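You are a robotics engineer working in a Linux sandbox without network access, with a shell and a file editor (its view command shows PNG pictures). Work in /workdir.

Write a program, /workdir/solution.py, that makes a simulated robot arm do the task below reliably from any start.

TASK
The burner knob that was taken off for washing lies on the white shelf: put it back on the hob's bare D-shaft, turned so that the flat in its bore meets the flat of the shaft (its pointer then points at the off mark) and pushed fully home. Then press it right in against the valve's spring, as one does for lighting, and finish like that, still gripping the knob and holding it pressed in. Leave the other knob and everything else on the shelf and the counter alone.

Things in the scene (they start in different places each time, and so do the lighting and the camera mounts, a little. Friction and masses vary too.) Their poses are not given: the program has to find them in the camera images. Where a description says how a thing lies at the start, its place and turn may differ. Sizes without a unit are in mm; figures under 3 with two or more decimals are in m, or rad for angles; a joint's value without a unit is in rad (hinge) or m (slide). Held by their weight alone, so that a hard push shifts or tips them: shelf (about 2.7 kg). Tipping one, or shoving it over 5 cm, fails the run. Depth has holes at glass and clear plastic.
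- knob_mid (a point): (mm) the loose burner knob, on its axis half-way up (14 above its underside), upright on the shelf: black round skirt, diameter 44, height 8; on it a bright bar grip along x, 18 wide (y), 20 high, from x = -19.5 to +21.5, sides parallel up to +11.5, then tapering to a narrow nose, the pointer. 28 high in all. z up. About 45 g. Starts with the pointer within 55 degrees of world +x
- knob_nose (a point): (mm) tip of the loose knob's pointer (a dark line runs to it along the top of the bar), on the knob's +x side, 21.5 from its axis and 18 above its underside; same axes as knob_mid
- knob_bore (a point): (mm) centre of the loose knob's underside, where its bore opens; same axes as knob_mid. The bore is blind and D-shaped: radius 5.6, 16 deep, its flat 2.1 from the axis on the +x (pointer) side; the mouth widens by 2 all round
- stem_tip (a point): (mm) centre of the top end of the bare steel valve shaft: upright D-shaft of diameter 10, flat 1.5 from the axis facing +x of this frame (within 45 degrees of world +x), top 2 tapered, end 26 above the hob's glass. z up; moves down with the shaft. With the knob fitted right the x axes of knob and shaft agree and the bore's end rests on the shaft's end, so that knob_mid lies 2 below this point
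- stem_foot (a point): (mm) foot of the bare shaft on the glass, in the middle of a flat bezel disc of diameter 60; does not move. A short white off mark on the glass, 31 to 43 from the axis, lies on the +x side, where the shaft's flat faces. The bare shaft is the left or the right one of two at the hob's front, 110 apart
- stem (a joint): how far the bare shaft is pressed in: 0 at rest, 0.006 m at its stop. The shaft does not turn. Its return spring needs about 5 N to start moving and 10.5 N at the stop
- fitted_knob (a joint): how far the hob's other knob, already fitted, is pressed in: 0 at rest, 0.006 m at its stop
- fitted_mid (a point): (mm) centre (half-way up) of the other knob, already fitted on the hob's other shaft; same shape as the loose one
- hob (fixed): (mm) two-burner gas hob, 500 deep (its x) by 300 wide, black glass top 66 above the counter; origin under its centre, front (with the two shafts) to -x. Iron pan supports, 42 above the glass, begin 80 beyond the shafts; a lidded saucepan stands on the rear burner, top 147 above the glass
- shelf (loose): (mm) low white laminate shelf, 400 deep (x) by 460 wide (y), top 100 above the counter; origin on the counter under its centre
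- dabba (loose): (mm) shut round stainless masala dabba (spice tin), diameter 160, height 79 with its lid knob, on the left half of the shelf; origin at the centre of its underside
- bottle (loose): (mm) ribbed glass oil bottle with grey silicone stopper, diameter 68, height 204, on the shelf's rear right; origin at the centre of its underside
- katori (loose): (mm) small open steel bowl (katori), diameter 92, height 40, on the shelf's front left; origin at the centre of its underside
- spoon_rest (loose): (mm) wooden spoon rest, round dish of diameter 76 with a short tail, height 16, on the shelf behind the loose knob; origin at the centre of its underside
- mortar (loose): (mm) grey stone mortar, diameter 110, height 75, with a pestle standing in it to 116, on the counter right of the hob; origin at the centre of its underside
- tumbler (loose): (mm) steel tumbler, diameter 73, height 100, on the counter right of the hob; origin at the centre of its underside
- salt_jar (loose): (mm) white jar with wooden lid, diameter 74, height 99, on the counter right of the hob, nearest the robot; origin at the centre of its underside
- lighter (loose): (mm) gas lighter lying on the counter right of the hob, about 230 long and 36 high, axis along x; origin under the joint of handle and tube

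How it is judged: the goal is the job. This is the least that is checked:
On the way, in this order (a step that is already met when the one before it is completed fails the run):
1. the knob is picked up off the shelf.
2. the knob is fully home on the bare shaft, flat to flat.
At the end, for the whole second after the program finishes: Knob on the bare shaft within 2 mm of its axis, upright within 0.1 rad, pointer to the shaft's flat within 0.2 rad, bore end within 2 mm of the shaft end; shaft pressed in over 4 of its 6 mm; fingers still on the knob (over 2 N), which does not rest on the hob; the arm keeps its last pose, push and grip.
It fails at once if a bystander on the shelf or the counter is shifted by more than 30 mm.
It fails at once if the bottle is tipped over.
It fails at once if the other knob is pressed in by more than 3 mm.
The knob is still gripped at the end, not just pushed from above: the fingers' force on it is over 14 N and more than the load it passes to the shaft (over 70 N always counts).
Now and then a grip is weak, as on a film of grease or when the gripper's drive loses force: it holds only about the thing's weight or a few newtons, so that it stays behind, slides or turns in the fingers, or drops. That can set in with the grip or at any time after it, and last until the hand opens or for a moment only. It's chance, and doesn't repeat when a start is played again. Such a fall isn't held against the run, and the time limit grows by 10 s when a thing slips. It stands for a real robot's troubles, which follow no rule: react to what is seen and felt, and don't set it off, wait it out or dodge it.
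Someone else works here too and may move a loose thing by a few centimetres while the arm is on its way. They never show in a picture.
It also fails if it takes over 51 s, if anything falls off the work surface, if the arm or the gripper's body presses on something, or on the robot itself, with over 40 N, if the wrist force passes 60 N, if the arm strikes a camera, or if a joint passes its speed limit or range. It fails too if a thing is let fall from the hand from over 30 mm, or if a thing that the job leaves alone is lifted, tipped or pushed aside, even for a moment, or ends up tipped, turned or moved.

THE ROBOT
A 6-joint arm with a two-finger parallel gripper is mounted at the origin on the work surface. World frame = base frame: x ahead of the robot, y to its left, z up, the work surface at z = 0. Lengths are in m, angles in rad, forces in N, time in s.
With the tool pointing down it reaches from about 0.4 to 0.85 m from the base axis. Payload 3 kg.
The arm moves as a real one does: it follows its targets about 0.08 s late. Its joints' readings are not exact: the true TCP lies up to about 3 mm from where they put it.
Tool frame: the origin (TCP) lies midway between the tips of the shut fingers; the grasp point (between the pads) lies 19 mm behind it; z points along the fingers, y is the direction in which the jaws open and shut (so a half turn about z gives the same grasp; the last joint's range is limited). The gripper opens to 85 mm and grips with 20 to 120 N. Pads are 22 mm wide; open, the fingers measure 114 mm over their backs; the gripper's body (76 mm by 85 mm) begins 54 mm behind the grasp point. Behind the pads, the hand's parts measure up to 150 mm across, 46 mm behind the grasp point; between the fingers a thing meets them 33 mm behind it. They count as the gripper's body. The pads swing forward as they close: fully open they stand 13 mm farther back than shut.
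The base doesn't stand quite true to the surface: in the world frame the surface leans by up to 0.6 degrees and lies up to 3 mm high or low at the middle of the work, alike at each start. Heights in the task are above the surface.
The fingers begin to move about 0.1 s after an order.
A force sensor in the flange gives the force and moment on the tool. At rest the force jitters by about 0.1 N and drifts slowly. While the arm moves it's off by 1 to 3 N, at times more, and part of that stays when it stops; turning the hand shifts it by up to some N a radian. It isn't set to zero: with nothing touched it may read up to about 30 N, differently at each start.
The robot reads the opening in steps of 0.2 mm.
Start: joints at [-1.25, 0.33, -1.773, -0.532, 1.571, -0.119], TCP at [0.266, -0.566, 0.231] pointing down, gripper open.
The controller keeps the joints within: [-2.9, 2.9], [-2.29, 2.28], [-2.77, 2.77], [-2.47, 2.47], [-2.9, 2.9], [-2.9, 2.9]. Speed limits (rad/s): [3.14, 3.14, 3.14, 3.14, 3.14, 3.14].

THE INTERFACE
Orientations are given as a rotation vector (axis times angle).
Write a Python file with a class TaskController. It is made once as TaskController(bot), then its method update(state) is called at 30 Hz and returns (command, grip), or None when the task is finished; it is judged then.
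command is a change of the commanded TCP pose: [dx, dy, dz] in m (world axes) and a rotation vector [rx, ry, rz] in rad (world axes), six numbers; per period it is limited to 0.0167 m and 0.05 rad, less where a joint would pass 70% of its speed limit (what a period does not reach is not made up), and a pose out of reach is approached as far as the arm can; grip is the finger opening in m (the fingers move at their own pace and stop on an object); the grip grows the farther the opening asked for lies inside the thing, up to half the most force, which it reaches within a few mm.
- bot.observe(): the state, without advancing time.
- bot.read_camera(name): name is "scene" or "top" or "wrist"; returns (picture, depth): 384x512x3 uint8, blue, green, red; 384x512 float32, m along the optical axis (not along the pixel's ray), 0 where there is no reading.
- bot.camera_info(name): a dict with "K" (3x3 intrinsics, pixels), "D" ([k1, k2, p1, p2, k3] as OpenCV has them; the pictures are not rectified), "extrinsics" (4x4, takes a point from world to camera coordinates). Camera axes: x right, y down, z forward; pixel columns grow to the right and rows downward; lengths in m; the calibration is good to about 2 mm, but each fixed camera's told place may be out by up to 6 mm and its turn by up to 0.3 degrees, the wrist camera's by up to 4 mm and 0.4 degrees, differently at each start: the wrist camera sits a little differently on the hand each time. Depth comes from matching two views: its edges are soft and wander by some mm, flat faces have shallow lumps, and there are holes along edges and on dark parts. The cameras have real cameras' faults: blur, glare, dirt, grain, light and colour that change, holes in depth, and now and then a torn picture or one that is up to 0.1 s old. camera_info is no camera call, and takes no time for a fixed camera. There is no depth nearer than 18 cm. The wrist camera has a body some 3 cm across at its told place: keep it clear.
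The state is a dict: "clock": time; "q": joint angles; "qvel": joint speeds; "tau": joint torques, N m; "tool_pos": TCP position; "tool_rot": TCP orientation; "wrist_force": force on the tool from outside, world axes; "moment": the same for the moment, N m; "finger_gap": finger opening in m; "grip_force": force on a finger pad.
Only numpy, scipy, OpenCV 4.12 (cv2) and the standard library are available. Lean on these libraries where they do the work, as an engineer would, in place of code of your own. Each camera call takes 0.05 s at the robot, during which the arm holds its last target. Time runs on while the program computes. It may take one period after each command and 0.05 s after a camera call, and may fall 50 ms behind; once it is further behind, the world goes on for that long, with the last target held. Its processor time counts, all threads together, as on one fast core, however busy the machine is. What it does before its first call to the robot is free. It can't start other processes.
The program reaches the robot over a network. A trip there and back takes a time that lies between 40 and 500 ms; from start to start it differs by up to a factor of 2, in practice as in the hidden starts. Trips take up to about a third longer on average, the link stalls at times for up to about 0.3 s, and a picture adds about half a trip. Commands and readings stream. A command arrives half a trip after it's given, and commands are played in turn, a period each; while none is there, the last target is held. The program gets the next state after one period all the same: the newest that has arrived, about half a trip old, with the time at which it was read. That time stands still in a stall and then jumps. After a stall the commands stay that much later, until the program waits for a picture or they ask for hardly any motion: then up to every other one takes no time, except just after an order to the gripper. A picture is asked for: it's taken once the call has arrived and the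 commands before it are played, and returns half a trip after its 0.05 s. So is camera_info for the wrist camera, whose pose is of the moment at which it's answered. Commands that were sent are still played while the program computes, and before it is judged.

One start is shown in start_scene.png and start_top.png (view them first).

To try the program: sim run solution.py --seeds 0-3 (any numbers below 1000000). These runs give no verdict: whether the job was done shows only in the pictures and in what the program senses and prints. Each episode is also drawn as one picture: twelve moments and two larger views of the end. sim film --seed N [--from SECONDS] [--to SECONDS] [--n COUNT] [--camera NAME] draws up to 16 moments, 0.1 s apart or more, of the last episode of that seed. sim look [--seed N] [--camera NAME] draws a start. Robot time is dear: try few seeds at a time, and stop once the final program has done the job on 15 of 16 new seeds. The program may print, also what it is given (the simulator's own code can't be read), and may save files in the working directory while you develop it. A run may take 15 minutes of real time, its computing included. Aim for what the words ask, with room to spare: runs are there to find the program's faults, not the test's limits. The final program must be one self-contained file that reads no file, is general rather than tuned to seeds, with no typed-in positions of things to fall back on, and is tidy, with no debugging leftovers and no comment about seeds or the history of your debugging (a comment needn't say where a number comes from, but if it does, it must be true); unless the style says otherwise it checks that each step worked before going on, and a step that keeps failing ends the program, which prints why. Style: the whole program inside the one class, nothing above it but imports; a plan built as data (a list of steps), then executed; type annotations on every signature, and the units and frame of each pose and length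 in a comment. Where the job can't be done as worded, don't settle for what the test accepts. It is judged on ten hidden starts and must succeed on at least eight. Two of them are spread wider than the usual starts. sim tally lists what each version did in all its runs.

```bash
cd /workdir; ls -la; sim --help; nproc; python3 -V
```

View /workdir/start_scene.png

View /workdir/start_top.png

```text
total 496
drwxr-xr-x  3 agent agent   4096 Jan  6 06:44 .
drwxr-xr-x 23 root  root    4096 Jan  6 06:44 ..
drwxr-xr-x  2 agent agent   4096 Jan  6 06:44 pics
-rw-r--r--  1 agent agent 268214 Jan  1  1970 start_scene.png
-rw-r--r--  1 agent agent 223532 Jan  1  1970 start_top.png
usage: sim [-h] {run,look,film,tally} ...

positional arguments:
  {run,look,film,tally}

options:
  -h, --help            show this help message and exit
4
Python 3.13.15
```

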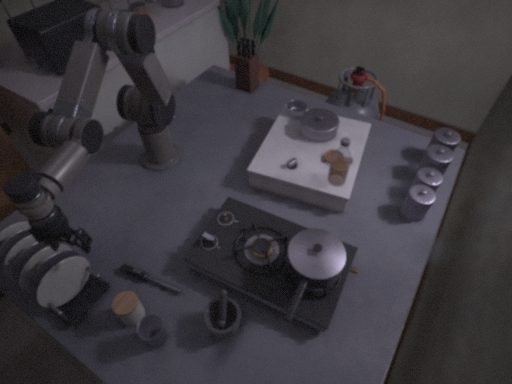

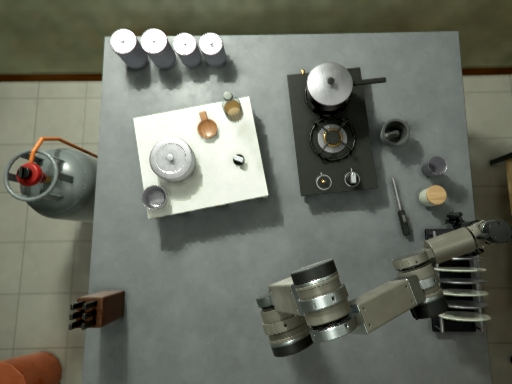

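```bash
cd /workdir; for c in run look film tally; do sim $c --help; done; ls pics; python3 -c "import cv2,scipy,numpy;print(cv2.__version__,scipy.__version__,numpy.__version__)"; python3 -c "import matplotlib"; sim look --seed 1 --camera wrist; sim look --seed 1 --camera top; sim look --seed 2 --camera top
```

```text
usage: sim run [-h] [--seeds SEEDS] [--film] program

positional arguments:
  program

options:
  -h, --help     show this help message and exit
  --seeds SEEDS
  --film
usage: sim look [-h] [--seed SEED] [--camera CAMERA]

options:
  -h, --help       show this help message and exit
  --seed SEED
  --camera CAMERA
usage: sim film [-h] [--seed SEED] [--from START] [--to STOP] [--n N]
                [--camera CAMERA]

options:
  -h, --help       show this help message and exit
  --seed SEED
  --from START
  --to STOP
  --n N
  --camera CAMERA
usage: sim tally [-h] [program]

positional arguments:
  program

options:
  -h, --help  show this help message and exit
4.12.0 1.16.1 2.3.5
picture: /workdir/pics/look_1.png
picture: /workdir/pics/look_2.png
picture: /workdir/pics/look_3.png
Traceback (most recent call last):
  File "<string>", line 1, in <module>
    import matplotlib
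ModuleNotFoundError: No module named 'matplotlib'
```

View /workdir/pics/look_1.png

View /workdir/pics/look_2.png

View /workdir/pics/look_3.png

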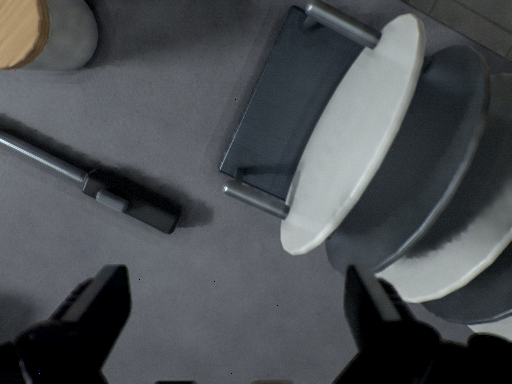

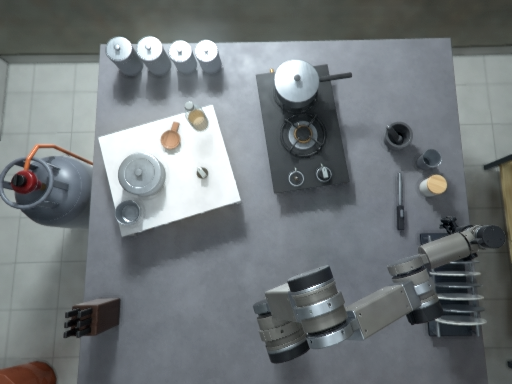

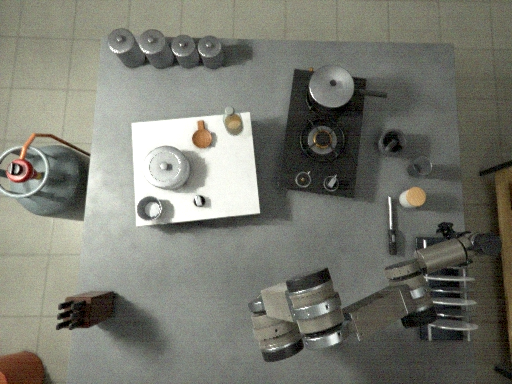

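```bash
cd /workdir; mkdir -p data; cat > grab.py <<'E'
import numpy as np, pickle, time, os
class TaskController:
    def __init__(s,bot):
        s.bot=bot
    def update(s,st):
        d={'state':st}
        for c in ('top','scene','wrist'):
            t0=s.bot.observe()['clock']
            d[c]=s.bot.read_camera(c); t1=s.bot.observe()['clock']; d[c+'_info']=s.bot.camera_info(c)
            print(c,t0,t1,s.bot.observe()['clock'])
        n=len([f for f in os.listdir('/workdir/data') if f.startswith('g')])
        pickle.dump(d,open('/workdir/data/g%d_%d.pkl'%(n,os.getpid()),'wb'))
        np.set_printoptions(precision=4,suppress=True)
        print(st); 
        for c in ('top','scene','wrist'): print(d[c+'_info'])
        return None
E
time sim run grab.py --seeds 0-1; ls data
```

```text
seed 0: ran (2.0 s)
  peaks (forces smoothed over 0.04 s; joint_speed as a share of its limit): {'wrist_N': 0.02, 'joint_speed': 0.0}
  printed:
    top 0.0 0.15 0.15
    scene 0.15 0.35 0.35
    wrist 0.35 0.55 0.65
    {'clock': 0.0, 'q': array([-1.2502,  0.3304, -1.7733, -0.5317,  1.5708, -0.119 ]), 'qvel': array([ 0.0015, -0.001 , -0.0032, -0.0017, -0.0026, -0.0004]), 'tau': array([  0.3394, -49.396 ,  28.0127,  -5.6933,  -0.0052,   0.0245]), 'tool_pos': array([ 0.2659, -0.5653,  0.2307]), 'tool_rot': array([-2.6517,  1.6832,  0.0014]), 'wrist_force': array([ 2.7781,  5.0719, -8.4784]), 'moment': array([ 0.1594, -0.0146,  0.044 ]), 'grip_force': 0.0, 'finger_gap': 0.08549799999999999}
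    {'K': array([[391.36,   0.  , 280.46],
           [  0.  , 391.36, 178.46],
           [  0.  ,   0.  ,   1.  ]]), 'D': array([0.0271, 0.    , 0.    , 0.    , 0.    ]), 'extrinsics': array([[-0.0073, -0.9999,  0.008 , -0.0111],
           [-0.9863,  0.0059, -0.1651,  0.5133],
           [ 0.1651, -0.0091, -0.9862,  1.4884],
           [ 0.    ,  0.    ,  0.    ,  1.    ]])}
    {'K': array([[343.84,   0.  , 256.3 ],
           [  0.  , 343.68, 191.82],
           [  0.  ,   0.  ,   1.  ]]), 'D': array([-0.028 ,  0.0185,  0.    ,  0.    ,  0.    ]), 'extrinsics': array([[ 0.8245,  0.5659, -0.0069, -0.4053],
           [ 0.4274, -0.6306, -0.6478, -0.1506],
           [-0.3709,  0.5312, -0.7617,  1.5557],
           [ 0.    ,  0.    ,  0.    ,  1.    ]])}
    {'K': array([[369.136,   0.   , 256.492],
           [  0.   , 369.12 , 195.996],
           [  0.   ,   0.   ,   1.   ]]), 'D': array([ 0.0055, -0.0467, -0.0002, -0.0003,  0.0321]), 'extrinsics': array([[-0.9048, -0.4259, -0.0008, -0.0044],
           [-0.4072,  0.8646,  0.2944,  0.5601],
           [-0.1247,  0.2667, -0.9557,  0.5628],
           [ 0.    ,  0.    ,  0.    ,  1.    ]])}
seed 1: ran (2.34 s)
  peaks (forces smoothed over 0.04 s; joint_speed as a share of its limit): {'wrist_N': 0.02, 'joint_speed': 0.0}
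  printed:
    top 0.0 0.2167 0.2167
    scene 0.2167 0.5167 0.5167
    wrist 0.5167 0.8083 0.9667
    {'clock': 0.0, 'q': array([-1.2502,  0.3304, -1.7733, -0.5317,  1.5708, -0.119 ]), 'qvel': array([-0.0007,  0.0005, -0.0027, -0.0006,  0.0033,  0.0023]), 'tau': array([  0.3527, -49.4763,  28.043 ,  -5.6842,   0.0624,   0.057 ]), 'tool_pos': array([ 0.2659, -0.5653,  0.2307]), 'tool_rot': array([-2.6517,  1.6832,  0.0014]), 'wrist_force': array([ 0.6814, -5.0259, -2.1914]), 'moment': array([0.0147, 0.005 , 0.0004]), 'grip_force': 0.0, 'finger_gap': 0.08549799999999999}
    {'K': array([[391.36,   0.  , 280.46],
           [  0.  , 391.36, 178.46],
           [  0.  ,   0.  ,   1.  ]]), 'D': array([0.0271, 0.    , 0.    , 0.    , 0.    ]), 'extrinsics': array([[-0.0202, -0.9998,  0.003 ,  0.01  ],
           [-0.9852,  0.0194, -0.1705,  0.5068],
           [ 0.1704, -0.0064, -0.9854,  1.5102],
           [ 0.    ,  0.    ,  0.    ,  1.    ]])}
    {'K': array([[343.84,   0.  , 256.3 ],
           [  0.  , 343.68, 191.82],
           [  0.  ,   0.  ,   1.  ]]), 'D': array([-0.028 ,  0.0185,  0.    ,  0.    ,  0.    ]), 'extrinsics': array([[ 0.8306,  0.5569, -0.0022, -0.4118],
           [ 0.4116, -0.6166, -0.6711, -0.1408],
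           [-0.3751,  0.5565, -0.7413,  1.5425],
           [ 0.    ,  0.    ,  0.    ,  1.    ]])}
    {'K': array([[369.136,   0.   , 256.492],
           [  0.   , 369.12 , 195.996],
           [  0.   ,   0.   ,   1.   ]]), 'D': array([ 0.0055, -0.0467, -0.0002, -0.0003,  0.0321]), 'extrinsics': array([[-0.9048, -0.4259, -0.0008, -0.0044],
           [-0.4072,  0.8646,  0.2944,  0.5601],
           [-0.1247,  0.2667, -0.9557,  0.5628],
           [ 0.    ,  0.    ,  0.    ,  1.    ]])}
2 run
g0_1076.pkl
g1_1077.pkl

real	0m12.182s
user	0m0.055s
sys	0m0.021s
```

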